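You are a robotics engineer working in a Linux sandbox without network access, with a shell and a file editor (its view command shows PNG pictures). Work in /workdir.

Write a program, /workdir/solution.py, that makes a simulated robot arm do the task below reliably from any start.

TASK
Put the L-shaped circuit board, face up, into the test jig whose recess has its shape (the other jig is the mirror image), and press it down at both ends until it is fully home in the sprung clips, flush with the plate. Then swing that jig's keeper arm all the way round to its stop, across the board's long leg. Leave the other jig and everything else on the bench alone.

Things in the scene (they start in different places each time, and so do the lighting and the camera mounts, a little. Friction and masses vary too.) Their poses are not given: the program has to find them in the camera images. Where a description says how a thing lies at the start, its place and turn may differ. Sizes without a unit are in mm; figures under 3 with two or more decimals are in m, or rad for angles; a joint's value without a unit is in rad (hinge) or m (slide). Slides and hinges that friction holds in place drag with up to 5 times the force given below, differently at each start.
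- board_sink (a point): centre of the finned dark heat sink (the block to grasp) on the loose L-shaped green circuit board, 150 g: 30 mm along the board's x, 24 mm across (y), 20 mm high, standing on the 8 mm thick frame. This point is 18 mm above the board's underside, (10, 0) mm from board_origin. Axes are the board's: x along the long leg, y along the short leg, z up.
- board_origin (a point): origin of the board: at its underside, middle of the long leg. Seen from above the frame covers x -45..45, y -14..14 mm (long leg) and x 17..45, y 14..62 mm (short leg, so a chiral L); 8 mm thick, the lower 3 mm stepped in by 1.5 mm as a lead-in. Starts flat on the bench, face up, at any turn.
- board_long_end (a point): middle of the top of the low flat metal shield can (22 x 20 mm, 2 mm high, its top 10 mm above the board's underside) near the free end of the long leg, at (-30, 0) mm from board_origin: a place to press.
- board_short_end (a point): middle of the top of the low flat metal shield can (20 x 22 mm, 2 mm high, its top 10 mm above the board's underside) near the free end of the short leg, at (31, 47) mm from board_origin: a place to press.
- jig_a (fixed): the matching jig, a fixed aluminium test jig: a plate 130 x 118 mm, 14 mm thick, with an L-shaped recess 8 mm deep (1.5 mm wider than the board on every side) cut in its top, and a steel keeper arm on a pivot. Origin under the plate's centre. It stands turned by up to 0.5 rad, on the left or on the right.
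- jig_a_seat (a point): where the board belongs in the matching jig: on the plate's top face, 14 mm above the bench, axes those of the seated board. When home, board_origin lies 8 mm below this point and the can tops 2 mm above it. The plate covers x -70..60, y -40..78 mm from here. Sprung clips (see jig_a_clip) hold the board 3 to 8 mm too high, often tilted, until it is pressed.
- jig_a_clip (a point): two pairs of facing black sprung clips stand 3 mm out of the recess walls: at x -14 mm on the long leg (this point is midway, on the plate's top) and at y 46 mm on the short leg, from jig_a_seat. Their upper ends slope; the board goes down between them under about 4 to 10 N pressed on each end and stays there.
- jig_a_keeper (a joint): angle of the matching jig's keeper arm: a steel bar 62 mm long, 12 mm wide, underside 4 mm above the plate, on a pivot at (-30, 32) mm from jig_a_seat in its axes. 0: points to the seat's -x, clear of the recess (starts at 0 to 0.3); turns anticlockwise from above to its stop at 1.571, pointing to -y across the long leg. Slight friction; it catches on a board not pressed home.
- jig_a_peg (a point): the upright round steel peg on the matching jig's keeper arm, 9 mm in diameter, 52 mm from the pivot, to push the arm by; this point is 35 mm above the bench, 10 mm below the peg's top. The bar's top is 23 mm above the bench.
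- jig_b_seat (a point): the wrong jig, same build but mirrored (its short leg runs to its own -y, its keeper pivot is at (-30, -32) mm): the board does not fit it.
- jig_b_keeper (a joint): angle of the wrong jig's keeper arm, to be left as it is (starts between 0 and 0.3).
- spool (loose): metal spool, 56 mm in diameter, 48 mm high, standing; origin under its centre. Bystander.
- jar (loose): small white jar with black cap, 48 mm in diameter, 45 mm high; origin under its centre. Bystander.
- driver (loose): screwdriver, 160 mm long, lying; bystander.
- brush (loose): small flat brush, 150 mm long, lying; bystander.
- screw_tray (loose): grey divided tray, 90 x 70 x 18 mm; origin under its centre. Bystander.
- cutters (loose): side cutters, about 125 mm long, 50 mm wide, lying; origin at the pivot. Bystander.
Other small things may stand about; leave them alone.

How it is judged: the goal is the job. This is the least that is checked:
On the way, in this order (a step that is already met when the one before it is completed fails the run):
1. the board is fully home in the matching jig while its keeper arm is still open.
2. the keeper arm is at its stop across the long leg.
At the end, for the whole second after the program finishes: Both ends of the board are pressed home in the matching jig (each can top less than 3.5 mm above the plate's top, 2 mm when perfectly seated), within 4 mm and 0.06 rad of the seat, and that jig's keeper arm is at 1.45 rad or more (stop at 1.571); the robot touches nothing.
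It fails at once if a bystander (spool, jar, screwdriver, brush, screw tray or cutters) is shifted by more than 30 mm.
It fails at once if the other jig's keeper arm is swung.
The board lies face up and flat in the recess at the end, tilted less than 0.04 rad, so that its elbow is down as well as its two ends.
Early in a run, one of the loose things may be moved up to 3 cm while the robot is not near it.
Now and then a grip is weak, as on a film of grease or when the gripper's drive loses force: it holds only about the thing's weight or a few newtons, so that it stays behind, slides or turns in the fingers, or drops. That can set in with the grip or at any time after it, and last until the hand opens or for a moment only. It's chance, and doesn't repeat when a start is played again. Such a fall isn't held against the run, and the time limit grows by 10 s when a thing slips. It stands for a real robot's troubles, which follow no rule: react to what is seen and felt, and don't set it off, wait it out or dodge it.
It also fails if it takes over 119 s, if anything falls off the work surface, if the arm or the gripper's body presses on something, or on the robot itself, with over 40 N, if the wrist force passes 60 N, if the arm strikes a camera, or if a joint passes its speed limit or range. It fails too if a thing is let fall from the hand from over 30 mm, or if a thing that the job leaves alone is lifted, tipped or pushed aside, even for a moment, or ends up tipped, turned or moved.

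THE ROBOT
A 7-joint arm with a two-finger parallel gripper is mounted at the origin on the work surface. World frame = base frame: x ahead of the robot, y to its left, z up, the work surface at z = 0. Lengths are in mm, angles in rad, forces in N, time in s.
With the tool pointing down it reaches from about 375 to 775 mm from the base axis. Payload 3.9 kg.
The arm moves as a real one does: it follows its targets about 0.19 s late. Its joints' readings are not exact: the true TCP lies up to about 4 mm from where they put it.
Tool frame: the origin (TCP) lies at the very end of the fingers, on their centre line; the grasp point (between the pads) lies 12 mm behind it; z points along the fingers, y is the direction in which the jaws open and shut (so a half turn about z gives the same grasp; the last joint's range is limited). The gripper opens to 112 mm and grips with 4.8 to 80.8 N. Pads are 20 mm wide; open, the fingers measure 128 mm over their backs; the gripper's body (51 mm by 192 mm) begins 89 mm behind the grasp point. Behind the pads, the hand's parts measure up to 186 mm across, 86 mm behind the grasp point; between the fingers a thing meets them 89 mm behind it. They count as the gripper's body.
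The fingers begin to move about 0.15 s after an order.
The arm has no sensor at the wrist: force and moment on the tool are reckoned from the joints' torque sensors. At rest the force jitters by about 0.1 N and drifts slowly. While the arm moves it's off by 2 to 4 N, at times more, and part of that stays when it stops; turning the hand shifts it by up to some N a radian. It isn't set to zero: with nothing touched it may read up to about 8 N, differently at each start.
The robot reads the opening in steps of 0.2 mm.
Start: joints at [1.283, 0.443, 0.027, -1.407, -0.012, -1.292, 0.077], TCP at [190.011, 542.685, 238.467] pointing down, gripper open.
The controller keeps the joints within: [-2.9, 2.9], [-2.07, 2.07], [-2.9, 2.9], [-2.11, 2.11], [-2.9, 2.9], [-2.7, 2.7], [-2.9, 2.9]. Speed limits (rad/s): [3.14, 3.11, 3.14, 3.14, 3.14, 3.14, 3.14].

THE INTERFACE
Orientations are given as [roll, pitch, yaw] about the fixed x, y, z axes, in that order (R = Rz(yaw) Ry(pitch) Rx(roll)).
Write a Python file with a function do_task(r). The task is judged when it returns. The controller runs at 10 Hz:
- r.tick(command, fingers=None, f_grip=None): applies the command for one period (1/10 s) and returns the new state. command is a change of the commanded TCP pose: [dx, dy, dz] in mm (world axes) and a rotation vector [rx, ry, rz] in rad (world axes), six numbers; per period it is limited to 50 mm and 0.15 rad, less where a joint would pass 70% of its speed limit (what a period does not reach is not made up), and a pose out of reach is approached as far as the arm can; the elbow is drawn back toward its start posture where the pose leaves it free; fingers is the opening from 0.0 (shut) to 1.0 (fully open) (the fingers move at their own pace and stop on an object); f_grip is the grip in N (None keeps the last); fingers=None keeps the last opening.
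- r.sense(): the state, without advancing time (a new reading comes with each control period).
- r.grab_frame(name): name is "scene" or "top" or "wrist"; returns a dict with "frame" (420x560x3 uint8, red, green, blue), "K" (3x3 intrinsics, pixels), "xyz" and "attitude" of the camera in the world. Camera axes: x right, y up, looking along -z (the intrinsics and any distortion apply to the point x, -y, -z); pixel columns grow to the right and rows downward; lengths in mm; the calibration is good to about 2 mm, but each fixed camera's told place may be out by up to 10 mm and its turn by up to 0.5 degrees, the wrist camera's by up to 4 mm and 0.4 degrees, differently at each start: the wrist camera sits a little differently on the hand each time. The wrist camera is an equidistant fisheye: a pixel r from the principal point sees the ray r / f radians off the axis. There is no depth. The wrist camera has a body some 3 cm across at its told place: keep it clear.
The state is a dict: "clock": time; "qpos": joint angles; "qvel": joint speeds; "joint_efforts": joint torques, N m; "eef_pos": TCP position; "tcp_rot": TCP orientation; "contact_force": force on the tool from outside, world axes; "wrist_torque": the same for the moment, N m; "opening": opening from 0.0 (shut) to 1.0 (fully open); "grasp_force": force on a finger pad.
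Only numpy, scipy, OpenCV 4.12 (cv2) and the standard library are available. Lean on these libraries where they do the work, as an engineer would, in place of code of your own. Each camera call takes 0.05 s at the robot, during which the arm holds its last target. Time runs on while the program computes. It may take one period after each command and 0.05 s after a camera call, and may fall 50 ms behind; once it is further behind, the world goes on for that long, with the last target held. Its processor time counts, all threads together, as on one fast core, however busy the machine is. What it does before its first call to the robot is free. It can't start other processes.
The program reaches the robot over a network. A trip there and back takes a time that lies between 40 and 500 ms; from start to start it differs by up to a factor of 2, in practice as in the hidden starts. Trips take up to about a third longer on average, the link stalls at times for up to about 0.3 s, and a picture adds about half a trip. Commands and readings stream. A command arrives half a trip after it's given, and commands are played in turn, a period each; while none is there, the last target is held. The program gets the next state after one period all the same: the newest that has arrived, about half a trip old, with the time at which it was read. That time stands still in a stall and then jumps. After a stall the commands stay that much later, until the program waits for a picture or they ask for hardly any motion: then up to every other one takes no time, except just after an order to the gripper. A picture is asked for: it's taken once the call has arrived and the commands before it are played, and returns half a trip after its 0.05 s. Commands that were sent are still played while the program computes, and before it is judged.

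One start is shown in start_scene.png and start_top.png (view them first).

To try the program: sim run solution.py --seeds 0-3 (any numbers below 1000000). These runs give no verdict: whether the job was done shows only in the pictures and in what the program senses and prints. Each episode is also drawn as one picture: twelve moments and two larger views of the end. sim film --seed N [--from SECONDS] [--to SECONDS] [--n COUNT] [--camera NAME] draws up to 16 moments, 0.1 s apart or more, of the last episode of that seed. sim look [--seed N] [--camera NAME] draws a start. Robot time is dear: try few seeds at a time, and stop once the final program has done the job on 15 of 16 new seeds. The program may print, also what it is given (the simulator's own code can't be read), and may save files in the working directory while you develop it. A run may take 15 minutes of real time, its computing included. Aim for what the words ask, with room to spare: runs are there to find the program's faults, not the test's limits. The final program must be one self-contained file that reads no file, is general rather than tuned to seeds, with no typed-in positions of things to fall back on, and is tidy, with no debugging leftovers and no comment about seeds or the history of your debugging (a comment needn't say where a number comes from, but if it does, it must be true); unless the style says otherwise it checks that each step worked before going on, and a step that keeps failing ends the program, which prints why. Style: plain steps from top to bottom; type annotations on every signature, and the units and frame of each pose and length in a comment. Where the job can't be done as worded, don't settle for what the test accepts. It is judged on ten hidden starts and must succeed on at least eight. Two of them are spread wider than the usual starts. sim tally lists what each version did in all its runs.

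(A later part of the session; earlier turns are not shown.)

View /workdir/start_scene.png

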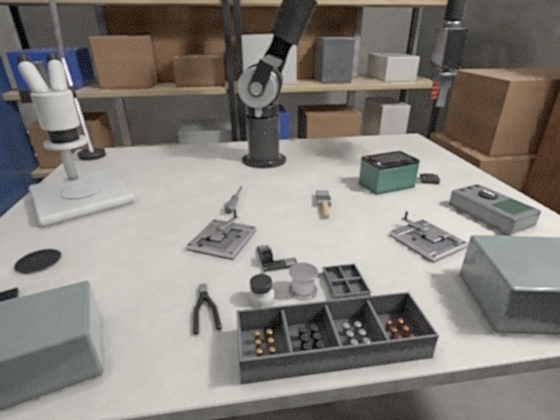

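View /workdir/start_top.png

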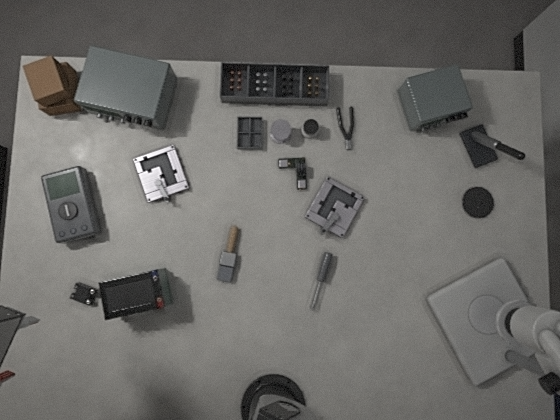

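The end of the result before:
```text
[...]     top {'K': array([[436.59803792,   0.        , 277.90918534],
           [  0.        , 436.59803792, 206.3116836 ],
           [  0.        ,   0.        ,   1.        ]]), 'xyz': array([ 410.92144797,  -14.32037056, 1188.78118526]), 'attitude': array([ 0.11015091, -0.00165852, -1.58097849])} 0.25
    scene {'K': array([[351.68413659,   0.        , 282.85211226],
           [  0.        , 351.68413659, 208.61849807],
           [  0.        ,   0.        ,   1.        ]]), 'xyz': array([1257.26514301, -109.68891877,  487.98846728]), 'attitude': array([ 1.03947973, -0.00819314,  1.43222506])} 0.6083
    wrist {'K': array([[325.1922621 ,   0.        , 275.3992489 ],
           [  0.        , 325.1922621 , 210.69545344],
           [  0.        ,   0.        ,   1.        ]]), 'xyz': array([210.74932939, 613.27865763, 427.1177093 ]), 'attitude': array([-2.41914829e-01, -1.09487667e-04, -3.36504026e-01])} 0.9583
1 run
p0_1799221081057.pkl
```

```bash
cd /workdir; cat > p1.py <<'E'
import numpy as np, pickle, time
from scipy.spatial.transform import Rotation as Rot
def do_task(r):
    s=r.sense()
    P=np.array(s['eef_pos']); R=Rot.from_euler('xyz',s['tcp_rot'])
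    log=[]; shots=[]
    def go(p,yaw,f=None):
        nonlocal P,R
        Rt=Rot.from_euler('xyz',[np.pi,0,yaw]); dp=np.array(p)-P; dr=(Rt*R.inv()).as_rotvec()
        n=int(max(np.linalg.norm(dp)/20,np.linalg.norm(dr)/0.08,4))
        u=np.diff((1-np.cos(np.linspace(0,np.pi,n+1)))/2)
        for k in u: log.append(r.tick(np.r_[dp*k,dr*k],fingers=f))
        for k in range(7): log.append(r.tick(np.zeros(6)))
        P=np.array(p,float);R=Rt
        print(P.round(1),yaw,log[-1]['eef_pos'].round(1),log[-1]['tcp_rot'].round(3),log[-1]['contact_force'].round(1),log[-1]['clock'])
    def shot(n='wrist'):
        f=r.grab_frame(n); f['s']=r.sense(); f['name']=n; shots.append(f)
    shot('top'); t=shots[0]
    def ground(u,v):
        K=t['K']; d=Rot.from_euler('xyz',t['attitude']).apply([(u-K[0,2])/K[0,0],-(v-K[1,2])/K[1,1],-1])
        return t['xyz']+d*(10-t['xyz'][2])/d[2]
    a,b,c=ground(153,227),ground(280,163),ground(387,199)
    print(a,b,c)
    go([a[0]-40,a[1],100],0); shot()
    go([b[0]-40,b[1],100],0); shot()
    go([b[0]-20,b[1],60],0); shot()
    go([b[0],b[1]-20,60],1.57,0.5); shot()
    go([c[0]-40,c[1],100],0,0); shot(); shot('scene')
    go([c[0]-30,c[1],60],0,1); shot()
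    pickle.dump((shots,log),open('d/p1.pkl','wb'))
E
sim run p1.py --seeds 0; python3 -c "
import pickle,cv2,numpy as np
sh,log=pickle.load(open('d/p1.pkl','rb'))
im=[s['frame'][...,::-1] for s in sh if s['name']!='top']
cv2.imwrite('m.png',np.vstack([np.hstack([im[0],im[1],im[2]]),np.hstack([im[3],im[4],im[5]])]))
cv2.imwrite('m2.png',np.hstack([cv2.resize(im[6][20:320,130:430],None,fx=3,fy=3,interpolation=cv2.INTER_CUBIC),cv2.resize(im[2][100:300,180:380],None,fx=4.5,fy=4.5,interpolation=cv2.INTER_CUBIC)]))
"
```

View /workdir/m.png

View /workdir/m2.png

```text
seed 0: ran (16.64 s)
  peaks (forces smoothed over 0.04 s; joint_speed as a share of its limit): {'wrist_N': 1.23, 'joint_speed': 0.37}
  printed:
    [488.42393161 320.32614096  10.        ] [660.88572096 -24.56359664  10.        ] [ 558.32372892 -314.79933569   10.        ]
    [448.4 320.3 100. ] 0 [449.1 321.6  99.8] [-3.141e+00 -1.000e-03 -1.000e-03] [ 6.3 -3.9 -3.9] 2.75
    [620.9 -24.6 100. ] 0 [621.2 -23.7 100.6] [-3.142e+00 -2.000e-03  2.000e-03] [ 6.2 -3.7 -3.5] 5.7083
    [640.9 -24.6  60. ] 0 [641.  -24.2  60.7] [ 3.142e+00 -1.000e-03 -0.000e+00] [ 4.7 -2.2 -3. ] 7.1667
    [660.9 -44.6  60. ] 1.57 [661.3 -45.6  61.2] [ 3.140e+00 -1.000e-03  1.569e+00] [-0.7  2.2 -1.6] 10.125
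    [ 518.3 -314.8  100. ] 0 [ 519.5 -314.8  101.1] [ 3.141e+00 -3.000e-03 -1.000e-03] [ 7.7 -3.1 -2.2] 13.0833
    [ 528.3 -314.8   60. ] 0 [ 528.3 -314.5   60.3] [-3.141e+00 -1.000e-03 -0.000e+00] [ 6.2 -3.9 -3.9] 14.8833
seed 0 drawn, picture: /workdir/pics/film_2_0.png
1 run
```

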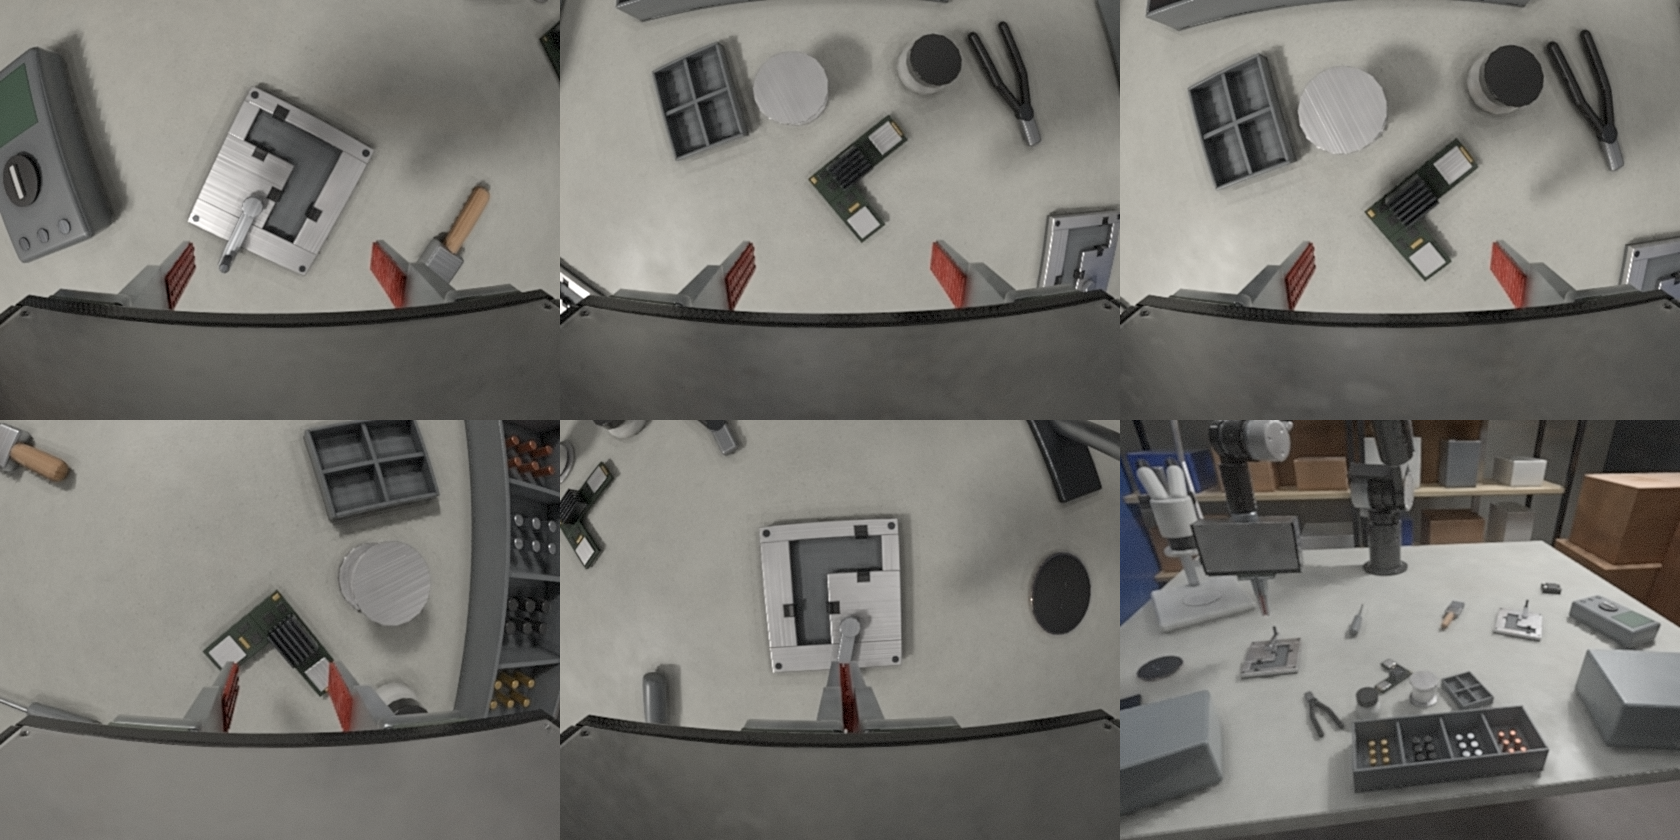

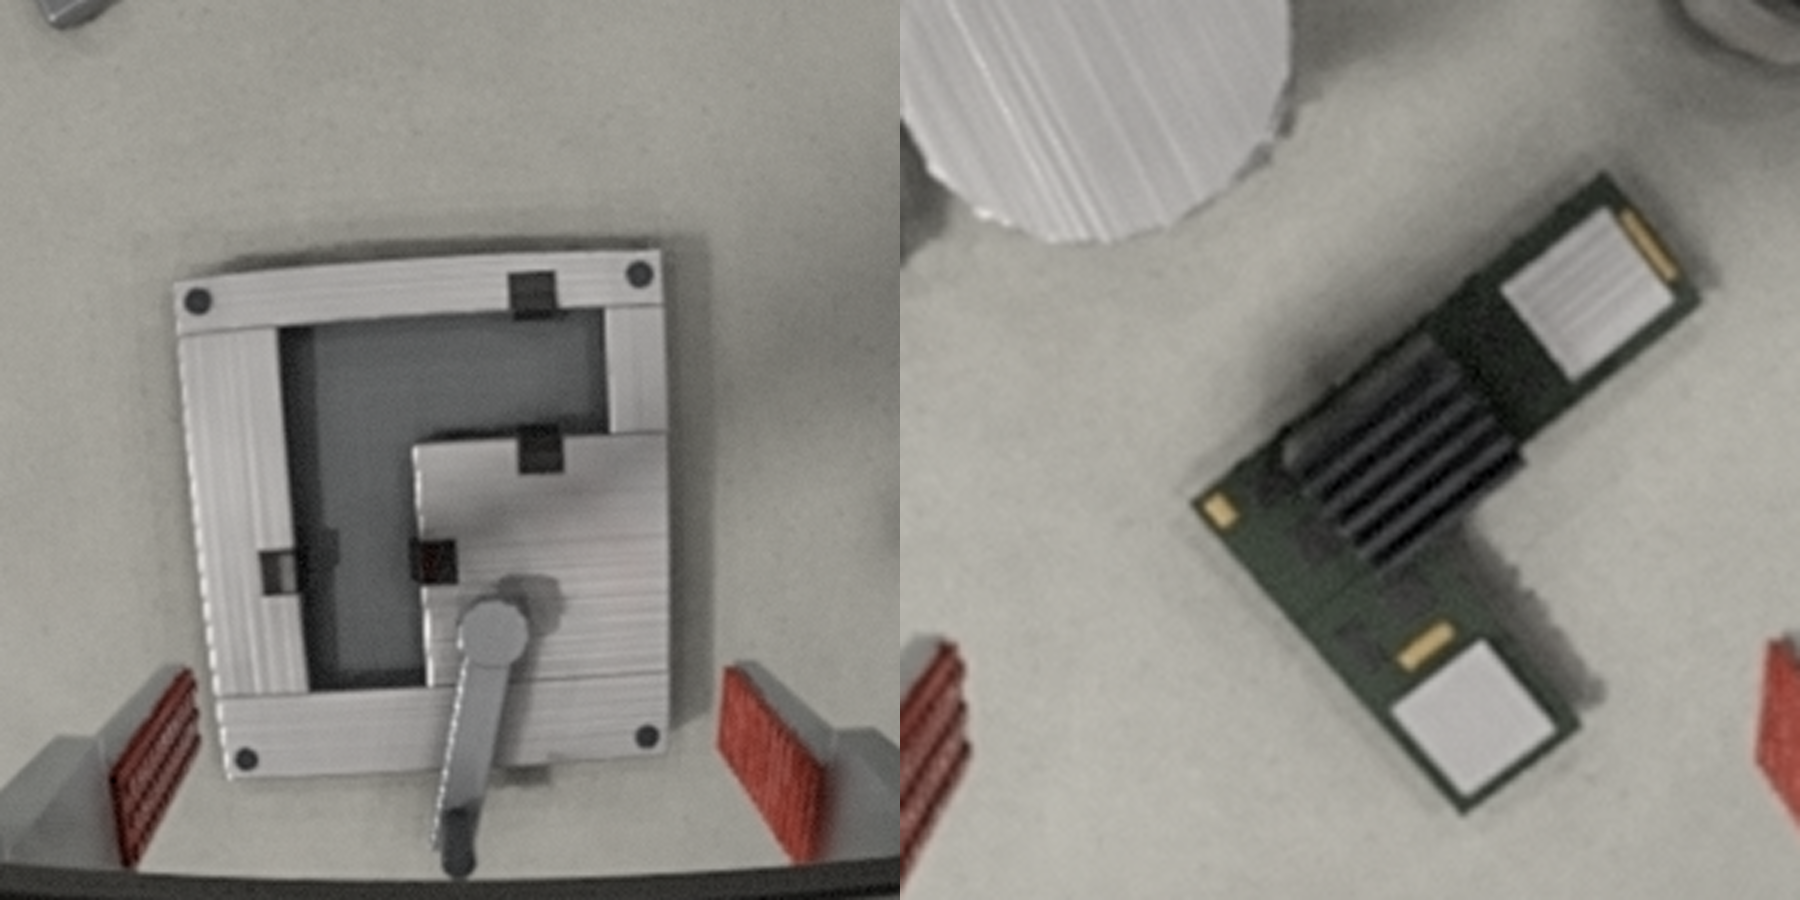

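```bash
cd /workdir; cat > t1.py <<'E'
import pickle,cv2,numpy as np
from scipy.spatial.transform import Rotation as Rot
from scipy.optimize import least_squares
sh,log=pickle.load(open('d/p1.pkl','rb'))
def proj(f,P):
    q=(P-f['xyz'])@Rot.from_euler('xyz',f['attitude']).as_matrix()*[1,-1,-1]
    rr=np.hypot(q[...,0],q[...,1]); s=np.arctan2(rr,q[...,2])/rr
    return q[...,:2]*s[...,None]*f['K'][0,0]+f['K'][:2,2]
def W(p,L): return L@Rot.from_euler('z',p[3]).as_matrix().T+p[:3]
def orth(f,p,z,res=0.2):
    x,y=np.meshgrid(np.arange(-90,80,res),np.arange(90,-90,-res))
    uv=proj(f,W(p,np.stack([x,y,0*x+z],-1))).astype(np.float32)
    im=cv2.remap(f['frame'][...,::-1].copy(),uv,None,cv2.INTER_CUBIC)
    for k in range(-80,81,10):
        c=int((k+90)/res); im[:,c:c+1]=im[:,c:c+1]//2+np.uint8([0,0,100]); cv2.putText(im,str(k),(c,12),0,.4,(0,255,255))
        c=int((90-k)/res); im[c:c+1]=im[c:c+1]//2+np.uint8([0,0,100]); cv2.putText(im,str(k),(0,c),0,.4,(0,255,255))
    return im
f=sh[7]
uv=np.array([[277,327],[604,307],[610,434],[414,443],[426,686],[309,690]])/3+[130,20]-1/3
L=np.array([[46.5,15.5,0],[46.5,-63.5,0],[15.5,-63.5,0],[15.5,-15.5,0],[-46.5,-15.5,0],[-46.5,15.5,0]])
o=least_squares(lambda p:(proj(f,W(p,L))-uv).ravel(),[560,-300,14,0]);print(o.x,o.fun.round(1))
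a=orth(f,o.x,0)
f=sh[3]
uv=np.array([[1606,206],[1675,300],[1573,381],[1502,289],[1483,638],[1555,729],[1468,795],[1392,709]]); uv=(uv-[900,0])/4.5+[180,100]-0.39
L=np.array([[-41,-10,10],[-41,10,10],[-19,10,10],[-19,-10,10],[21,36,10],[21,58,10],[41,58,10],[41,36,10.]])
o=least_squares(lambda p:(proj(f,W(p,L))-uv).ravel(),[660,-20,0,2.3]);print(o.x,o.fun.round(1))
b=orth(f,o.x,8)
cv2.imwrite('m.png',np.hstack([a,b]))
for f in sh[1:6]:
    s=f['s'];R=Rot.from_euler('xyz',s['tcp_rot']); print(R.inv().apply(f['xyz']-s['eef_pos']),(R.inv()*Rot.from_euler('xyz',f['attitude'])).as_euler('xyz'))
for s in log[:45]: print(s['clock'],s['eef_pos'].round(1),s['contact_force'].round(1))
E
python3 t1.py
```

View /workdir/m.png

```text
[ 5.59657197e+02 -2.90096355e+02  1.28824140e+01  5.64847586e-02] [ 0.1 -0.5  0.1  0.2 -0.3  0.1 -0.4  0.3  0.6 -0.3 -0.2  0.2]
[ 6.72545509e+02 -4.02501452e+01  5.80400507e-02  2.25665290e+00] [-0.3  0.   0.3  0.1  0.3  0.1 -0.2 -0.2 -0.3  0.4  0.2 -0.  -0.1 -0.1
  0.  -0.3]
[  73.99290095   -4.21250533 -188.3023682 ] [2.90035846e+00 1.17045578e-03 1.57062027e+00]
[  73.19619234   -3.8142412  -189.67233793] [2.90128873e+00 2.04642768e-04 1.57014086e+00]
[  73.29515328   -3.71485029 -189.52689344] [2.90088179e+00 2.24848102e-04 1.57057633e+00]
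[  73.43886416   -3.681235   -189.4618733 ] [2.90120474e+00 5.50212115e-04 1.57057595e+00]
[  74.29385214   -3.32916215 -190.23382181] [2.90338603e+00 1.47273007e-03 1.57071360e+00]
0.35 [189.9 542.4 237.8] [ 1.9  1.5 -2.4]
0.45 [189.9 542.4 237.8] [ 1.9  1.4 -2.3]
0.55 [189.9 542.4 237.8] [ 1.8  1.3 -2.4]
0.65 [189.8 542.4 237.8] [ 1.9  1.5 -2. ]
0.75 [191.5 541.  236.3] [ 1.7  3.1 -2.9]
0.85 [198.  535.3 232.9] [ 2.   2.3 -1.5]
0.95 [208.7 526.5 227.8] [ 1.4  1.4 -2.5]
1.05 [222.4 515.2 221. ] [ 1.9  2.2 -3.4]
1.15 [238.7 501.5 212.6] [ 2.7  1.4 -3.6]
1.25 [257.2 486.  203.9] [ 2.7  0.2 -2. ]
1.35 [277.5 469.2 195.8] [ 2.9  0.  -2.5]
1.45 [299.2 451.3 186.1] [ 4.3  0.4 -3. ]
1.55 [321.3 432.4 174.5] [ 4.1  0.4 -3.5]
1.65 [343.4 413.5 162.7] [ 7.2  0.9 -4.8]
1.75 [364.8 395.  151.3] [ 5.9  0.1 -5. ]
1.85 [384.9 377.6 140.7] [ 6.2 -1.9 -3.2]
1.95 [402.9 361.8 130.9] [ 6.9 -0.3 -3.7]
2.05 [417.8 347.3 122. ] [ 7.1 -2.5 -3.8]
2.15 [429.  335.  113.8] [ 5.8 -2.  -4.5]
2.25 [438.  327.  107.3] [ 4.8 -2.9 -3.1]
2.35 [444.9 321.4 103.8] [ 6.7 -3.9 -4.9]
2.45 [447.8 319.1 102.1] [ 5.8 -3.4 -3.9]
2.55 [448.  320.5 101.2] [ 6.2 -3.7 -3.9]
2.65 [448.5 321.2 100.4] [ 7.  -3.6 -3.9]
2.75 [449.1 321.6  99.8] [ 6.3 -3.9 -3.9]
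3.2083 [448.8 320.8 100.2] [ 7.8 -3.7 -4.2]
3.3083 [448.8 320.7 100.5] [ 7.7 -3.7 -3.9]
3.4083 [448.8 320.7 100.6] [ 7.3 -3.6 -3.8]
3.5083 [449.1 319.7 100.6] [ 6.5 -2.4 -3.4]
3.6083 [450.8 316.3 100.5] [ 5.6 -2.8 -4.8]
3.7083 [454.5 308.9 100.6] [ 5.9 -2.4 -3.8]
3.8083 [460.5 297.2 100.6] [ 5.8 -3.6 -3.5]
3.9083 [468.5 281.5 100.7] [ 6.  -2.2 -3.4]
4.0083 [478.3 262.5 100.8] [ 5.6 -1.6 -3. ]
4.1083 [489.5 240.4 100.8] [ 6.3 -3.1 -2.7]
4.2083 [501.2 215.3 100.6] [ 7.1 -1.9 -3.9]
4.3083 [513.8 188.5 101.2] [ 5.8 -3.4 -5.8]
4.4083 [529.1 161.4 103.6] [ 5.1 -2.3 -4.3]
4.5083 [543.3 133.4 104.3] [ 5.7 -4.1 -2.3]
4.6083 [557.  105.7 104.4] [ 4.1 -2.4 -3.1]
4.7083 [570.2  79.  104.4] [ 6.8 -3.1 -1.3]
4.8083 [582.3  54.2 104.4] [ 5.6 -3.2 -3. ]
4.9083 [593.2  31.8 104.4] [ 6.  -3.3 -3.6]
5.0083 [602.4  12.6 104.4] [ 5.4 -3.5 -3.9]
5.1083 [609.9  -2.9 104.3] [ 5.  -3.8 -3.2]
```

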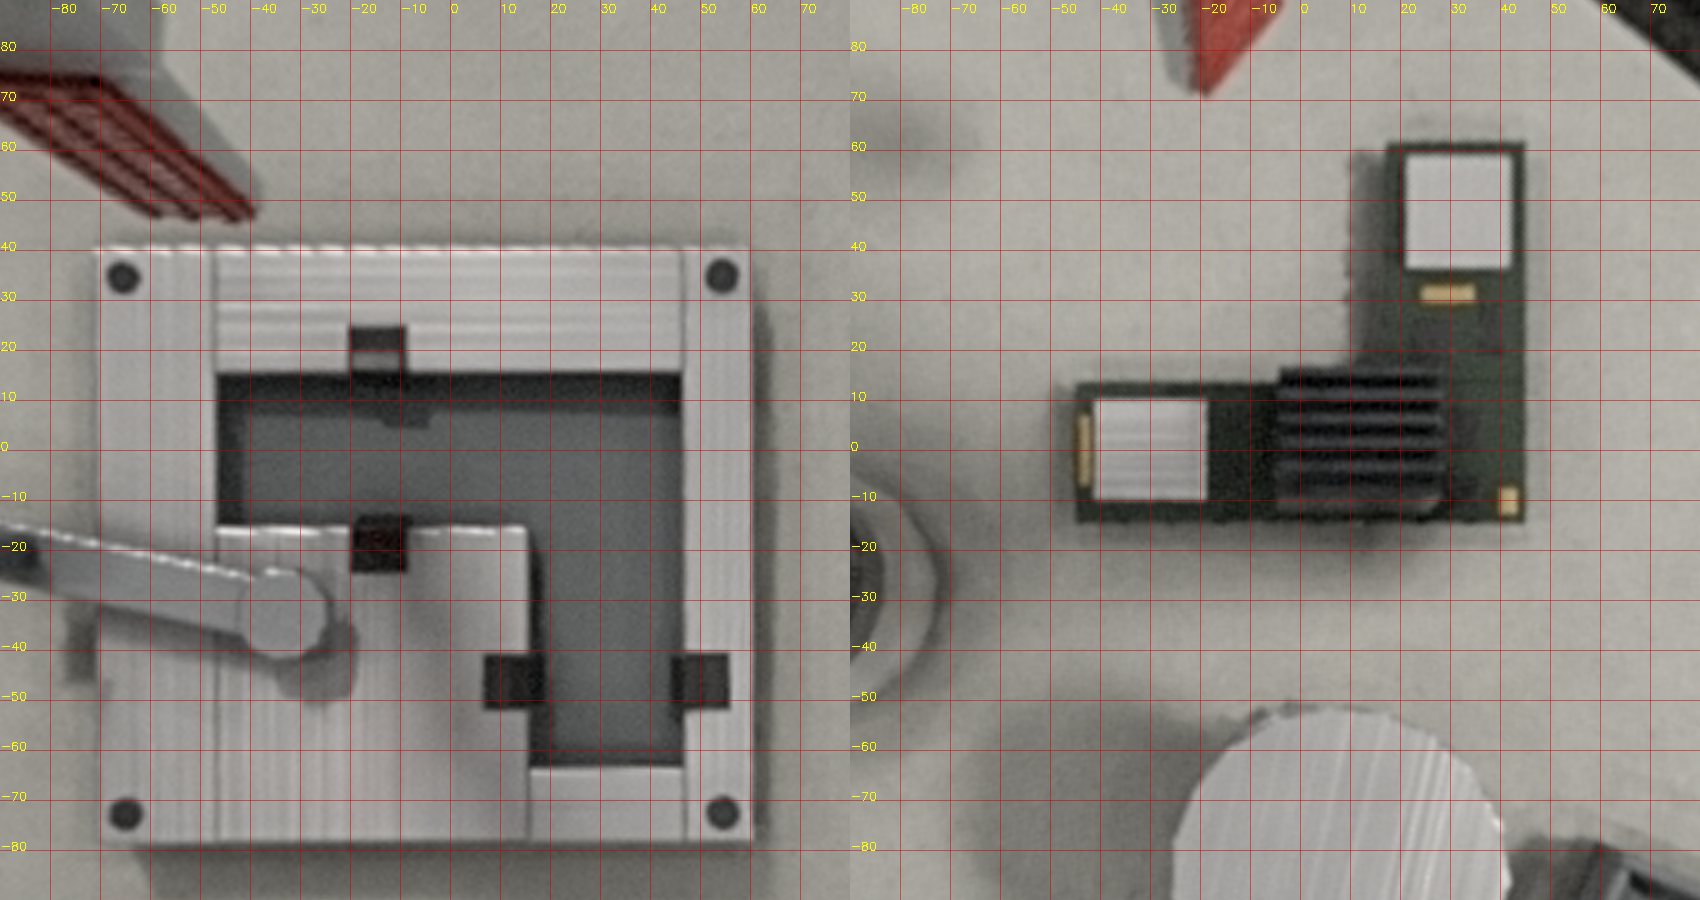

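```bash
cd /workdir; cat > part_vision.py <<'E'
"""Seat the L-shaped board in its test jig, press it home and swing the keeper across it.

Lengths are in mm, angles in rad, forces in N, times in s. A pose is a 4x4 matrix that maps
a thing's own frame into the world (base) frame, unless its comment names another frame.
"""
from dataclasses import dataclass
from typing import Any

import cv2
import numpy as np
from scipy.ndimage import map_coordinates
from scipy.optimize import least_squares
from scipy.spatial.transform import Rotation

Array = np.ndarray
cv2.setNumThreads(1)


class StepFailed(Exception):
    """A step kept failing; the message says why."""


# ---------------------------------------------------------------- geometry

def pose(xyz: Any = (0, 0, 0), rpy: Any = (0, 0, 0)) -> Array:
    """Pose from a position (mm) and roll, pitch, yaw (rad), both in the parent frame."""
    matrix = np.eye(4)
    matrix[:3, :3] = Rotation.from_euler("xyz", rpy).as_matrix()
    matrix[:3, 3] = xyz
    return matrix


def apply(frame: Array, points: Any) -> Array:
    """Points (mm) given in `frame`, expressed in that frame's parent."""
    return np.asarray(points, float) @ frame[:3, :3].T + frame[:3, 3]


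def yaw_of(frame: Array) -> float:
    """Heading (rad) of a frame's x axis in its parent."""
    return float(np.arctan2(frame[1, 0], frame[0, 0]))


def tilt_of(frame: Array) -> float:
    """Angle (rad) between a frame's z axis and its parent's."""
    return float(np.arccos(np.clip(frame[2, 2], -1, 1)))


def wrap(angle: float) -> float:
    """The same angle (rad) within -pi..pi."""
    return (angle + np.pi) % (2 * np.pi) - np.pi


def raised(frame: Array, height: float) -> Array:
    """The pose moved up by `height` mm along world z."""
    return pose((0, 0, height)) @ frame


def rectangle(x0: float, x1: float, y0: float, y1: float) -> Array:
    """Corners (mm), anticlockwise, in the frame of the arguments."""
    return np.array([[x0, y0], [x1, y0], [x1, y1], [x0, y1]], float)


def circle(x: float, y: float, radius: float) -> Array:
    """A 16-gon (mm), anticlockwise, in the frame of the arguments."""
    turn = np.linspace(0, 2 * np.pi, 16, endpoint=False)
    return np.c_[x + radius * np.cos(turn), y + radius * np.sin(turn)]


def at_height(outline: Array, z: float) -> Array:
    """A plane outline (mm) as points at height z (mm) of the same frame."""
    return np.c_[outline, np.full(len(outline), z)]


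# ---------------------------------------------------------------- the things

# Board frame (origin at its underside), mm.
BOARD_OUTLINE = np.array([[-45, -14], [45, -14], [45, 62], [17, 62], [17, 14], [-45, 14]], float)
BOARD_CANS = [rectangle(-41, -19, -10, 10), rectangle(21, 41, 36, 58)]
BOARD_PADS = [rectangle(24, 35, 29.3, 32.7), rectangle(40, 43.4, -12.6, -7.4)]
SINK_BOX = np.r_[at_height(rectangle(-6, 26, -13, 13), 8), at_height(rectangle(-6, 26, -13, 13), 29)]
BOARD_THICKNESS = 8.0
CAN_TOP = 10.0

# Seat frame of the matching jig (origin on the plate's top), mm.
PLATE = rectangle(-70, 60, -40, 78)
RECESS = np.array([[-46.5, -15.5], [46.5, -15.5], [46.5, 63.5], [15.5, 63.5], [15.5, 15.5], [-46.5, 15.5]])
SCREWS = [circle(x, y, 3.2) for x in (-64, 54) for y in (-34, 72)]
CLIPS = [rectangle(-19.5, -8.5, 13, 24.5), rectangle(-19.5, -8.5, -24.5, -13),
         rectangle(6.5, 18, 40.5, 51.5), rectangle(44, 55.5, 40.5, 51.5)]
PLATE_HEIGHT = 14.0  # mm above the bench

# Rough looks from above: outlines (mm, own frame) with a grey value, painted in order.
Sketch = list[tuple[Array, float]]
BOARD_SKETCH: Sketch = ([(BOARD_OUTLINE + np.array([[-1, -1], [1, -1], [1, 1], [-1, 1], [-1, 1], [-1, 1]]) * 6, 0.8),
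                         (BOARD_OUTLINE, 0.15)] + [(can, 1.0) for can in BOARD_CANS])
JIG_SKETCH: Sketch = [(PLATE, 1.0), (RECESS, 0.5)] + [(dark, 0.2) for dark in SCREWS + CLIPS]


def edges(outline: Array, z: float, bright_inside: bool, step: float, foot: float | None = None) -> Array:
    """Samples, about `step` mm apart, along an anticlockwise outline at height z (mm, own frame).

    A row holds the point (3), the unit direction from dark to bright (3), the outward unit
    direction (3), and the height at which the edge is seen when its side faces the camera.
    """
    rows = []
    for a, b in zip(outline, np.roll(outline, -1, axis=0)):
        length = np.linalg.norm(b - a)
        outward = np.array([b[1] - a[1], a[0] - b[0], 0]) / length
        count = max(1, int(length / step))
        for share in (np.arange(count) + 0.5) / count:
            rows.append(np.r_[a + share * (b - a), z, -outward if bright_inside else outward,
                              outward, z if foot is None else foot])
    return np.array(rows)


BOARD_EDGES = np.vstack([edges(BOARD_OUTLINE, BOARD_THICKNESS, False, 4.0, foot=3.0)]
                        + [edges(can, CAN_TOP, True, 2.5, foot=9.0) for can in BOARD_CANS]
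                        + [edges(pad, 8.5, True, 2.5) for pad in BOARD_PADS])
SCREW_EDGES = np.vstack([edges(screw, 0.8, False, 2.0) for screw in SCREWS])
JIG_EDGES = np.vstack([SCREW_EDGES, edges(RECESS, 0.0, False, 5.0)])


# ---------------------------------------------------------------- vision

@dataclass
class View:
    """One picture with its calibration."""
    grey: Array     # brightness, 0..255
    K: Array        # intrinsics, pixels
    camera: Array   # camera pose in the world
    fisheye: bool
    blocked: Array  # non-zero where the hand hides the bench

    def project(self, points: Array) -> Array:
        """Pixels (column, row) of world points (mm)."""
        ray = apply(np.linalg.inv(self.camera), points) * [1, -1, -1]
        off_axis = np.hypot(ray[..., 0], ray[..., 1]) + 1e-9
        scale = np.arctan2(off_axis, ray[..., 2]) / off_axis if self.fisheye else 1 / ray[..., 2]
        return ray[..., :2] * scale[..., None] * self.K.diagonal()[:2] + self.K[:2, 2]

    def shade(self, mask: Array, corners: Array) -> None:
        """Mark in `mask` the pixels covered by a convex body with these world corners (mm)."""
        cv2.fillConvexPoly(mask, cv2.convexHull(self.project(corners).round().astype(np.int32)), 1)


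def sample(image: Array, pixels: Array) -> Array:
    """Image values at fractional pixels (column, row)."""
    return map_coordinates(image, [pixels[..., 1], pixels[..., 0]], order=1, mode="nearest")


def search(view: View, sketch: Sketch, area: Array, z: float, yaws: Array, cell: float,
           count: int = 1) -> list[tuple[float, Array]]:
    """The `count` best distinct matches (correlation, world pose) of a sketch lying at height z.

    `area` is [[x, y] least, [x, y] greatest] of the origin in world mm; `cell` is the grid in mm.
    """
    half = int(max(np.linalg.norm(outline, axis=1).max() for outline, _ in sketch) / cell) + 1
    xs, ys = (np.arange(low - half * cell, high + half * cell, cell) for low, high in area.T)
    x, y = np.meshgrid(xs, ys)
    plan = sample(view.grey, view.project(np.dstack([x, y, np.full_like(x, z)])))
    plan = cv2.GaussianBlur(np.sqrt(plan), (0, 0), 0.7)
    scores = []
    for yaw in yaws:
        fine = np.zeros((4 * (2 * half + 1),) * 2, np.float32)
        for outline, value in sketch:
            corners = apply(pose(rpy=(0, 0, yaw)), at_height(outline, 0))[:, :2]
            cv2.fillPoly(fine, [((corners / cell + half) * 4 + 1.5).round().astype(np.int32)], value)
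        cover, paint = (cv2.resize(layer, None, fx=0.25, fy=0.25, interpolation=cv2.INTER_AREA)
                        for layer in (np.float32(fine > 0), fine))
        scores.append(cv2.matchTemplate(plan, paint, cv2.TM_CCOEFF_NORMED, mask=np.uint8(cover > 0.99)))
    scores = np.nan_to_num(np.array(scores), posinf=0, neginf=0)
    matches, near = [], int(20 / cell)
    for _ in range(count):
        turn, row, column = np.unravel_index(scores.argmax(), scores.shape)
        matches.append((float(scores.max()), pose((xs[column + half], ys[row + half], z), (0, 0, yaws[turn]))))
        scores[:, max(row - near, 0):row + near, max(column - near, 0):column + near] = -1
    return matches


def find_edges(view: View, model: Array, guess: Array, reach: float,
               body: Array | None) -> tuple[Array, Array, Array, Array]:
    """Look up to `reach` pixels across each visible model edge for a step of the right sign.

    Returns the points (mm, own frame), the pixels found, the unit directions across the edges
    in the picture, and whether each step was clear. `body` (own frame) hides what is behind it.
    """
    points = model[:, :3].copy()
    facing = np.sum((apply(np.linalg.inv(guess), view.camera[:3, 3]) - points) * model[:, 6:9], axis=1) > 0
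    points[facing, 2] = model[facing, 9]
    hidden = view.blocked.copy()
    if body is not None:
        view.shade(hidden, apply(guess, body))
    pixels = view.project(apply(guess, points))
    across = view.project(apply(guess, points + model[:, 3:6])) - pixels
    across /= np.linalg.norm(across, axis=1, keepdims=True)
    seen = map_coordinates(hidden, pixels.T[::-1], order=0, cval=1) == 0
    points, pixels, across = points[seen], pixels[seen], across[seen]
    offsets = np.arange(-reach, reach + 0.01, 0.125)
    line = pixels[:, None] + offsets[:, None] * across[:, None]
    bright, dark = sample(view.grey, line + across[:, None]), sample(view.grey, line - across[:, None])
    rise = bright - dark
    best = np.argmax(rise * (1 - 0.3 * (offsets / reach) ** 2), axis=1)
    peak = np.maximum(rise - 0.6 * rise[np.arange(len(best)), best][:, None], 0)
    peak *= np.abs(offsets - offsets[best][:, None]) <= 1.5
    shift = peak @ offsets / (peak.sum(axis=1) + 1e-9)
    clear = (rise > 6 + 0.1 * dark)[np.arange(len(best)), best]
    return points, pixels + shift[:, None] * across, across, clear


def fit(view: View, model: Array, guess: Array, reaches: tuple[float, ...], may_tilt: bool = False,
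        body: Array | None = None) -> tuple[float, Array]:
    """Refine a world pose on a model's edges; returns the share of edges that agree, and the pose."""
    def moved(change: Array) -> Array:
        return guess @ pose(change[:3], np.r_[change[4:] if may_tilt else (0, 0), change[3]] / 50)

    def misses(change: Array) -> Array:
        return np.sum((view.project(apply(moved(change), points)) - found) * across, axis=1)

    still = np.zeros(6 if may_tilt else 4)
    for reach in reaches:
        points, found, across, clear = find_edges(view, model, guess, reach, body)
        if clear.sum() < 20:
            return 0.0, guess
        guess = moved(least_squares(lambda change: np.r_[misses(change)[clear], 0.1 * change], still,
                                    loss="cauchy", f_scale=reach / 5, max_nfev=12).x)
    points, found, across, clear = find_edges(view, model, guess, 2.5, body)
    return float(np.sum(clear & (np.abs(misses(still)) < 0.9)) / max(len(points), 40)), guess


def wrist_view(shot: dict[str, Any], hand: Array, gap: float, offset: Array) -> View:
    """View from a wrist picture: `hand` is the TCP pose, `gap` the jaws' opening (mm) and
    `offset` the correction of the camera's told place (mm, tool frame)."""
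    view = fixed_view(shot)
    view.fisheye = True
    view.camera[:3, 3] += hand[:3, :3] @ offset
    for side in (-1, 1):  # fingers and gripper body, tool frame, with a margin
        tip = at_height(rectangle(-13, 13, side * (gap / 2 - 3), side * (gap / 2 + 12)), 2)
        root = at_height(rectangle(-17, 17, side * (gap / 2 - 3), side * (gap / 2 + 24)), -70)
        view.shade(view.blocked, apply(hand, np.r_[tip, root]))
    view.shade(view.blocked, apply(hand, at_height(rectangle(-60, 28, -110, 110), -100)))
    return view


def fixed_view(shot: dict[str, Any]) -> View:
    """View from a picture of a pinhole camera, at its told world pose."""
    grey = cv2.GaussianBlur(cv2.cvtColor(shot["frame"], cv2.COLOR_RGB2GRAY).astype(np.float32), (0, 0), 0.6)
    return View(grey, np.asarray(shot["K"]), pose(shot["xyz"], shot["attitude"]), False,
                np.zeros(grey.shape, np.uint8))
E
cat > tv.py <<'E'
from part_vision import *
import pickle,time
np.set_printoptions(precision=3,suppress=True)
def p6(T): return np.r_[T[:3,3],Rotation.from_matrix(T[:3,:3]).as_euler('xyz')]
sh,log=pickle.load(open('d/p1.pkl','rb'))
area=np.array([[330,-480],[800,480.]])
for i in range(0,7):
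    f=dict(sh[0])
    if i: f['frame']=cv2.imread(f'pics/look_{i}.png')[...,::-1].copy()
    v=fixed_view(f); t=time.process_time()
    print(i,'jig',[(round(s,2),p6(T)[[0,1,5]]) for s,T in search(v,JIG_SKETCH,area,14,np.arange(-.8,.81,.08),2.5,2)],time.process_time()-t)
    print('  board',[(round(s,2),p6(T)[[0,1,5]]) for s,T in search(v,BOARD_SKETCH,area,8,np.arange(-np.pi,np.pi,.13),2.5,2)],time.process_time()-t)
ims=[]
for i in [1,2,3,4,5]:
    f=sh[i];s=f['s'];v=wrist_view(f,pose(s['eef_pos'],s['tcp_rot']),s['opening']*112,np.zeros(3))
    t=time.process_time()
    c=s['eef_pos'][:2]; a=np.array([c-100,c+100])
    if i in(1,5):
        sc,T=search(v,JIG_SKETCH,a,14,np.arange(-.8,.81,.06),2.)[0]; print(sc,p6(T))
        for m in (JIG_EDGES,SCREW_EDGES):
          for tl in (False,True):
            q,T2=fit(v,m,T,(6,4,2.5,2.5),tl);print('   ',q,p6(T2))
    else:
        sc,T=search(v,BOARD_SKETCH,a,8,np.arange(-np.pi,np.pi,.1),2.)[0];T=raised(T,-8); print(sc,p6(T))
        for tl in (False,True):
            q,T2=fit(v,BOARD_EDGES,T,(6,4,2.5,2.5),tl,SINK_BOX);print('   ',q,p6(T2))
    print(time.process_time()-t)
    im=f['frame'][...,::-1].copy(); im[v.blocked>0,0]=200; ims.append(im)
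cv2.imwrite('m.png',np.hstack(ims[2:]))
E
python3 tv.py
```

View /workdir/m.png

```text
0 jig [(0.89, array([485.  , 302.5 ,  -0.48])), (0.59, array([725.  ,  97.5 ,  -0.48]))] 0.342172554
  board [(0.83, array([677.5  , -25.   ,   2.188])), (0.61, array([ 480.   , -130.   ,    2.578]))] 1.2349628369999999
1 jig [(0.89, array([485.  , 302.5 ,  -0.48])), (0.59, array([725.  ,  97.5 ,  -0.48]))] 0.3255158109999998
  board [(0.83, array([677.5  , -25.   ,   2.188])), (0.61, array([ 480.   , -130.   ,    2.578]))] 1.183210135
2 jig [(0.88, array([ 645.  , -230.  ,    0.48])), (0.59, array([705.  , 130.  ,  -0.48]))] 0.31756444500000036
  board [(0.77, array([505.   ,  87.5  ,  -2.882])), (0.61, array([475.   ,  77.5  ,  -0.022]))] 1.1760746650000002
3 jig [(0.84, array([672.5 , 237.5 ,  -0.48])), (0.59, array([ 417.5 , -175.  ,   -0.56]))] 0.3156227920000001
  board [(0.73, array([567.5  , -35.   ,  -3.012])), (0.61, array([ 357.5  , -340.   ,    1.798]))] 1.169597017
4 jig [(0.83, array([ 572.5, -327.5,   -0. ])), (0.69, array([ 512.5 , -120.  ,    0.72]))] 0.31564420900000023
  board [(0.8, array([ 515.   , -120.   ,    0.758])), (0.61, array([ 742.5  , -110.   ,   -0.022]))] 1.1668044940000009
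5 jig [(0.81, array([612.5 , 282.5 ,  -0.48])), (0.65, array([635. , 102.5,  -0.8]))] 0.32272873099999977
  board [(0.82, array([637.5  , 105.   ,  -0.932])), (0.62, array([737.5  ,  -2.5  ,  -1.582]))] 1.1907592189999994
6 jig [(0.85, array([ 630.  , -312.5 ,   -0.24])), (0.61, array([ 445.  , -120.  ,   -0.48]))] 0.31756346799999946
  board [(0.81, array([597.5  ,  32.5  ,  -1.972])), (0.62, array([ 475.   , -132.5  ,    2.318]))] 1.1807582209999996
0.8172732591629028 [472.821 302.91   14.      0.      0.     -0.5  ]
    0.9590163934426229 [473.994 302.285  14.442   0.      0.     -0.468]
    0.9590163934426229 [474.003 302.274  14.403  -0.      0.003  -0.468]
    1.0 [474.073 302.208  14.932   0.      0.     -0.467]
    1.0 [474.107 302.183  14.848  -0.      0.005  -0.468]
0.27060861500000044
0.85920649766922 [672.034 -40.076   0.      0.      0.      2.258]
    0.9483870967741935 [672.455 -39.541  -0.265   0.      0.      2.258]
    0.9483870967741935 [672.405 -39.639  -0.593   0.014   0.006   2.258]
0.41265589400000025
0.8106153607368469 [673.889 -40.214   0.      0.      0.      2.258]
    0.9242424242424242 [672.388 -40.103  -0.236   0.      0.      2.259]
    0.9172932330827067 [672.292 -40.191  -0.621   0.013  -0.001   2.259]
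0.4128099540000001
0.8432630896568298 [675.035 -42.242   0.      0.      0.      2.258]
    0.9587628865979382 [675.953 -42.181   0.31    0.      0.      2.257]
    0.9270833333333334 [675.862 -42.093  -0.039  -0.003  -0.029   2.254]
0.41874538400000105
0.5414209961891174 [ 558.799 -290.519   14.       0.       0.      -0.08 ]
    0.2982456140350877 [ 559.694 -289.475   13.921    0.       0.       0.058]
    0.2631578947368421 [ 560.055 -293.534   40.785    0.063   -0.349    0.001]
    0.0 [ 558.799 -290.519   14.       0.       0.      -0.08 ]
    0.0 [ 558.799 -290.519   14.       0.       0.      -0.08 ]
0.26542105900000124
```

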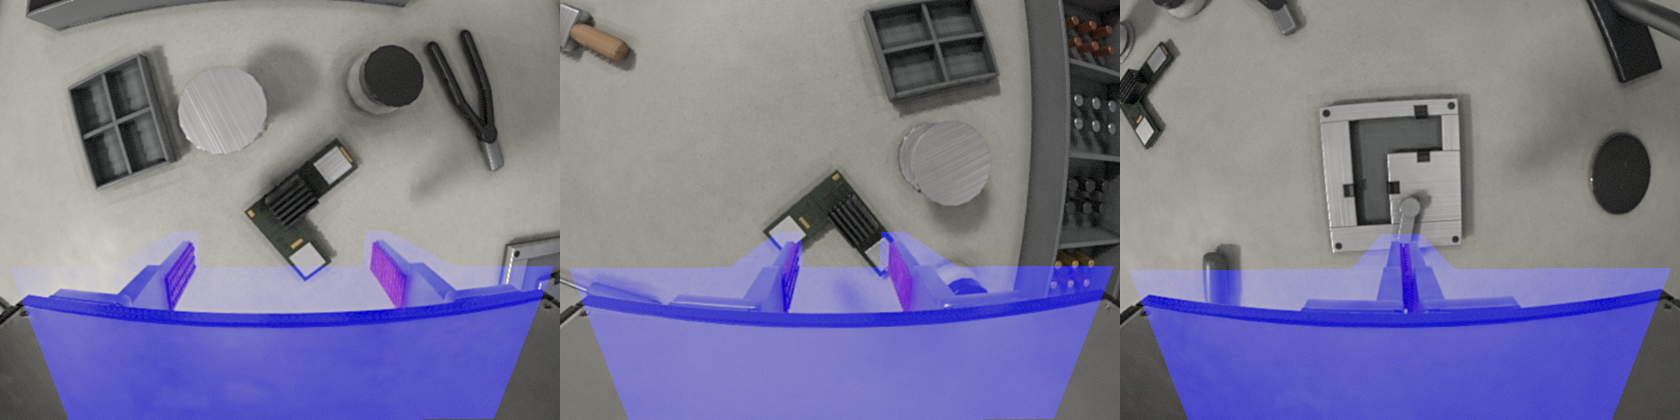

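```bash
cd /workdir; python3 - <<'E'
s=open('part_vision.py').read()
s=s.replace("""    view.shade(view.blocked, apply(hand, at_height(rectangle(-60, 28, -110, 110), -100)))
""","""    view.blocked[GRIPPER_BODY_ROW:] = 1
""").replace("# fingers and gripper body, tool frame","# the fingers, tool frame").replace("""# ---------------------------------------------------------------- vision
""","""# ---------------------------------------------------------------- vision

GRIPPER_BODY_ROW = 290  # the gripper's body fills the wrist picture below this row

""")
open('part_vision.py','w').write(s)
E
cat > part_arm.py <<'E'


# ---------------------------------------------------------------- the arm

FULL_OPENING = 112.0  # mm
GRIP_FORCE = 60.0     # N


def pointing_down(xyz: Any, yaw: float) -> Array:
    """TCP pose at xyz (mm), fingers down, tool x heading `yaw` (rad), all in the parent frame."""
    return pose(xyz, (np.pi, 0, yaw))


def about_base(hand: Array) -> Array:
    """A TCP world pose as bearing (rad), radius, height (mm), lean, pitch and wrist turn (rad)."""
    x, y, z = hand[:3, 3]
    roll, pitch, yaw = Rotation.from_matrix(hand[:3, :3]).as_euler("xyz")
    bearing = np.arctan2(y, x)
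    return np.array([bearing, np.hypot(x, y), z, wrap(roll - np.pi), pitch, wrap(yaw - bearing)])


class Arm:
    """Motion and sensing on top of the robot's interface. All poses are TCP poses in the world."""

    def __init__(self, robot: Any) -> None:
        self.robot = robot
        self.state = robot.sense()
        self.target = self.hand()
        self.camera_offset = np.zeros(3)  # mm, tool frame: true place less told place

    def hand(self) -> Array:
        """The measured pose."""
        return pose(self.state["eef_pos"], self.state["tcp_rot"])

    def gap(self) -> float:
        """The measured opening of the jaws, mm."""
        return self.state["opening"] * FULL_OPENING

    def step(self, goal: Array) -> None:
        """Command `goal` for one period."""
        turn = Rotation.from_matrix(goal[:3, :3] @ self.target[:3, :3].T).as_rotvec()
        self.state = self.robot.tick(np.r_[goal[:3, 3] - self.target[:3, 3], turn])
        self.target = goal

    def hold(self, periods: int) -> None:
        """Keep the target for some periods."""
        for _ in range(periods):
            self.step(self.target)

    def order_jaws(self, gap: float) -> None:
        """Send the jaws towards `gap` mm, without waiting for them."""
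        self.state = self.robot.tick(np.zeros(6), fingers=gap / FULL_OPENING, f_grip=GRIP_FORCE)

    def path(self, goal: Array, speed: float) -> list[Array]:
        """Poses, one a period, easing to `goal` round the base at up to `speed` mm/s.

        The wrist never turns through the gap in its range.
        """
        start, end = about_base(self.target), about_base(goal)
        distance = np.linalg.norm(goal[:3, 3] - self.target[:3, 3])
        seconds = max(distance / speed, np.abs(end - start)[3:].max() / 1.0, np.sqrt(distance / 500))
        poses = []
        for phase in np.linspace(0, np.pi, int(seconds * np.pi / 2 * 10) + 3)[1:]:
            bearing, radius, z, lean, pitch, turn = start + (end - start) * (1 - np.cos(phase)) / 2
            poses.append(pose((radius * np.cos(bearing), radius * np.sin(bearing), z),
                              (np.pi + lean, pitch, bearing + turn)))
        return poses

    def move(self, goal: Array, speed: float = 350.0) -> None:
        """Send a smooth move to `goal` at up to `speed` mm/s."""
        for waypoint in self.path(goal, speed):
            self.step(waypoint)

    def look(self) -> View:
        """Come to rest and take a wrist picture; all commands have been played on return."""
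        self.hold(4)
        shot = self.robot.grab_frame("wrist")
        self.state = self.robot.sense()
        return wrist_view(shot, self.hand(), self.gap(), self.camera_offset)
E
cat > rec.py <<'E'


import pickle as _pk, time as _t
class _Rec:
    def __init__(s,r): s.r=r; s.log=[]; s.shots=[]; s.cmd=np.zeros(3)
    def sense(s): return s.r.sense()
    def tick(s,c,fingers=None,f_grip=None):
        st=s.r.tick(c,fingers=fingers,f_grip=f_grip); s.cmd=s.cmd+c[:3]
        s.log.append(dict(st,cmd=s.cmd,fingers=fingers)); return st
    def grab_frame(s,n):
        f=s.r.grab_frame(n); s.shots.append(dict(f,name=n,s=s.r.sense(),i=len(s.log))); return f
_do=do_task
np.set_printoptions(precision=3,suppress=True,linewidth=150)
def do_task(r):
    R=_Rec(r); s0=r.sense(); R.cmd=np.array(s0['eef_pos'])
    try: _do(R)
    finally:
        n='d/run_%d.pkl'%int(_t.time()); _pk.dump((R.shots,R.log),open(n,'wb')); print(n)
E
cat > x1.py <<'E'
def p6(T): return np.r_[T[:3,3],Rotation.from_matrix(T[:3,:3]).as_euler('xyz')]
def creep(arm,v,F,n=80):
    arm.look(); arm.hold(3); f0=arm.state['contact_force'][2]
    for i in range(n):
        arm.step(raised(arm.target,-v))
        if arm.state['contact_force'][2]-f0>F: break
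    arm.hold(12)
def do_task(r):
    arm=Arm(r)
    top=fixed_view(r.grab_frame('top')); area=np.array([[330,-480],[800,480.]])
    _,seat=search(top,JIG_SKETCH,area,14,np.arange(-.8,.81,.08),2.5)[0]
    _,board=search(top,BOARD_SKETCH,area,8,np.arange(-np.pi,np.pi,.13),2.5)[0]
    arm.order_jaws(70)
    arm.move(raised(seat@pointing_down((-30,20,0),0),150)); 
    arm.move(raised(seat@pointing_down((-30,20,0),0),60)); v=arm.look()
    c=seat[:2,3]; _,seat=search(v,JIG_SKETCH,np.array([c-40,c+40]),14,yaw_of(seat)+np.arange(-.2,.21,.05),2.)[0]
    q,s1=fit(v,JIG_EDGES,seat,(6,4,2.5)); h1=arm.hand(); print(q,p6(s1))
    arm.move(s1@pointing_down((0,-10,60),np.pi/2)); v=arm.look()
    q,s2=fit(v,JIG_EDGES,s1,(12,6,4,2.5)); h2=arm.hand(); print(q,p6(s2))
    arm.camera_offset[:2]=np.linalg.solve(h1[:2,:2]-h2[:2,:2],(s2-s1)[:2,3]); print(arm.camera_offset)
    seat=pose(h1[:3,:3]@arm.camera_offset)@s1
    arm.order_jaws(0)
    arm.move(seat@pointing_down((-8,60,40),0)); arm.move(seat@pointing_down((-8,60,7),0),100)
    creep(arm,.25,12)
    arm.move(seat@pointing_down((-8,60,60),0)); arm.order_jaws(60)
    board=raised(board,-8)
    arm.move(board@pointing_down((-10,10,75),0)); v=arm.look()
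    c=board[:2,3]; _,b=search(v,BOARD_SKETCH,np.array([c-60,c+60]),8,np.arange(-np.pi,np.pi,.1),2.)[0]
    q,b=fit(v,BOARD_EDGES,raised(b,-8),(6,4,2.5),False,SINK_BOX); print(q,p6(b))
    arm.order_jaws(48)
    arm.move(b@pointing_down((10,0,50),0));arm.move(b@pointing_down((10,0,14),0),100); arm.look()
    arm.order_jaws(0); arm.hold(15)
    inh=np.linalg.inv(arm.hand())@b
    arm.move(raised(arm.target,60),150)
    for z in (46,7,7):
        arm.move(raised(seat,z)@np.linalg.inv(inh),250); v=arm.look()
        for tl in (True,False):
            q,b=fit(v,BOARD_EDGES,arm.hand()@inh,(8,4,2.5),tl,SINK_BOX); print(q,p6(np.linalg.inv(seat)@b),p6(np.linalg.inv(arm.hand())@b))
        q,s=fit(v,SCREW_EDGES,seat,(4,2.5)); print('  jig',q,p6(np.linalg.inv(seat)@s))
        inh=np.linalg.inv(arm.hand())@b; arm.target=arm.hand()
    creep(arm,.3,22)
    arm.order_jaws(48); arm.hold(12); arm.move(raised(arm.target,50),150); v=arm.look()
    q,b=fit(v,BOARD_EDGES,raised(seat,-8),(8,4,2.5),True,SINK_BOX); print(q,p6(np.linalg.inv(seat)@b))
    arm.order_jaws(0)
    arm.move(seat@pointing_down((-30,0,50),0));arm.move(seat@pointing_down((-30,0,7),0),100); creep(arm,.3,15)
    arm.move(seat@pointing_down((-30,0,45),0))
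    def at(a): return seat@pose((-30,32,0),(0,0,a))@pointing_down((-52,13,18),0)
    arm.move(raised(at(-.2),27)); arm.move(at(-.2),100); arm.look()
    for a in np.r_[np.arange(-.2,1.3,.04),np.arange(1.3,1.62,.01)]:
        arm.step(at(a))
    arm.hold(10); arm.move(at(1.4)); arm.move(raised(arm.target,45)); arm.look(); r.grab_frame('scene')
E
cat part_vision.py part_arm.py x1.py rec.py > dev.py; sim run dev.py --seeds 0
```

```text
seed 0: ran (68.64 s, 1.27 s of it while the program computed)
  peaks (forces smoothed over 0.04 s; joint_speed as a share of its limit): {'wrist_N': 35.66, 'joint_speed': 0.29}
  printed:
    0.9693877551020408 [473.954 303.133  14.357   0.      0.     -0.469]
    0.9479166666666666 [476.283 300.072  14.533   0.      0.     -0.469]
    [ 2.551 -0.901  0.   ]
    0.8835616438356164 [674.945 -39.75    0.465   0.      0.      2.256]
    0.9540229885057471 [-0.727  0.487 46.122 -0.006 -0.041 -0.009] [-10.693  -0.299  15.123   3.135   0.038   0.009]
    0.896551724137931 [-1.104  0.5   47.194  0.    -0.001 -0.009] [-11.068  -0.312  14.05    3.142  -0.001   0.009]
      jig 0.8 [-0.112 -0.51   0.478  0.     0.     0.002]
    0.6551724137931034 [ 3.329 -2.557  8.294 -0.016  0.007  0.045] [-7.663  1.398 10.94   3.129 -0.008 -0.036]
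    0.6436781609195402 [ 3.242 -2.381  7.545 -0.003  0.001  0.042] [-7.749  1.22  11.688 -3.142 -0.001 -0.033]
      jig 0.8 [ 0.096 -0.729  0.889  0.     0.     0.002]
    0.6896551724137931 [-1.349  0.695 12.199 -0.077 -0.053 -0.024] [-8.674  1.714  8.272  3.062  0.051 -0.007]
    0.6551724137931034 [-3.433  2.544  6.821  0.003 -0.001 -0.042] [-10.829  -0.052  13.65    3.142  -0.001   0.011]
      jig 0.8 [ 0.149 -0.699  0.951  0.     0.     0.002]
    0.7299270072992701 [ 0.615  0.081 -1.337  0.099 -0.015 -0.022]
    d/run_1799221451.pkl
seed 0 drawn, picture: /workdir/pics/film_3_0.png
1 run
```

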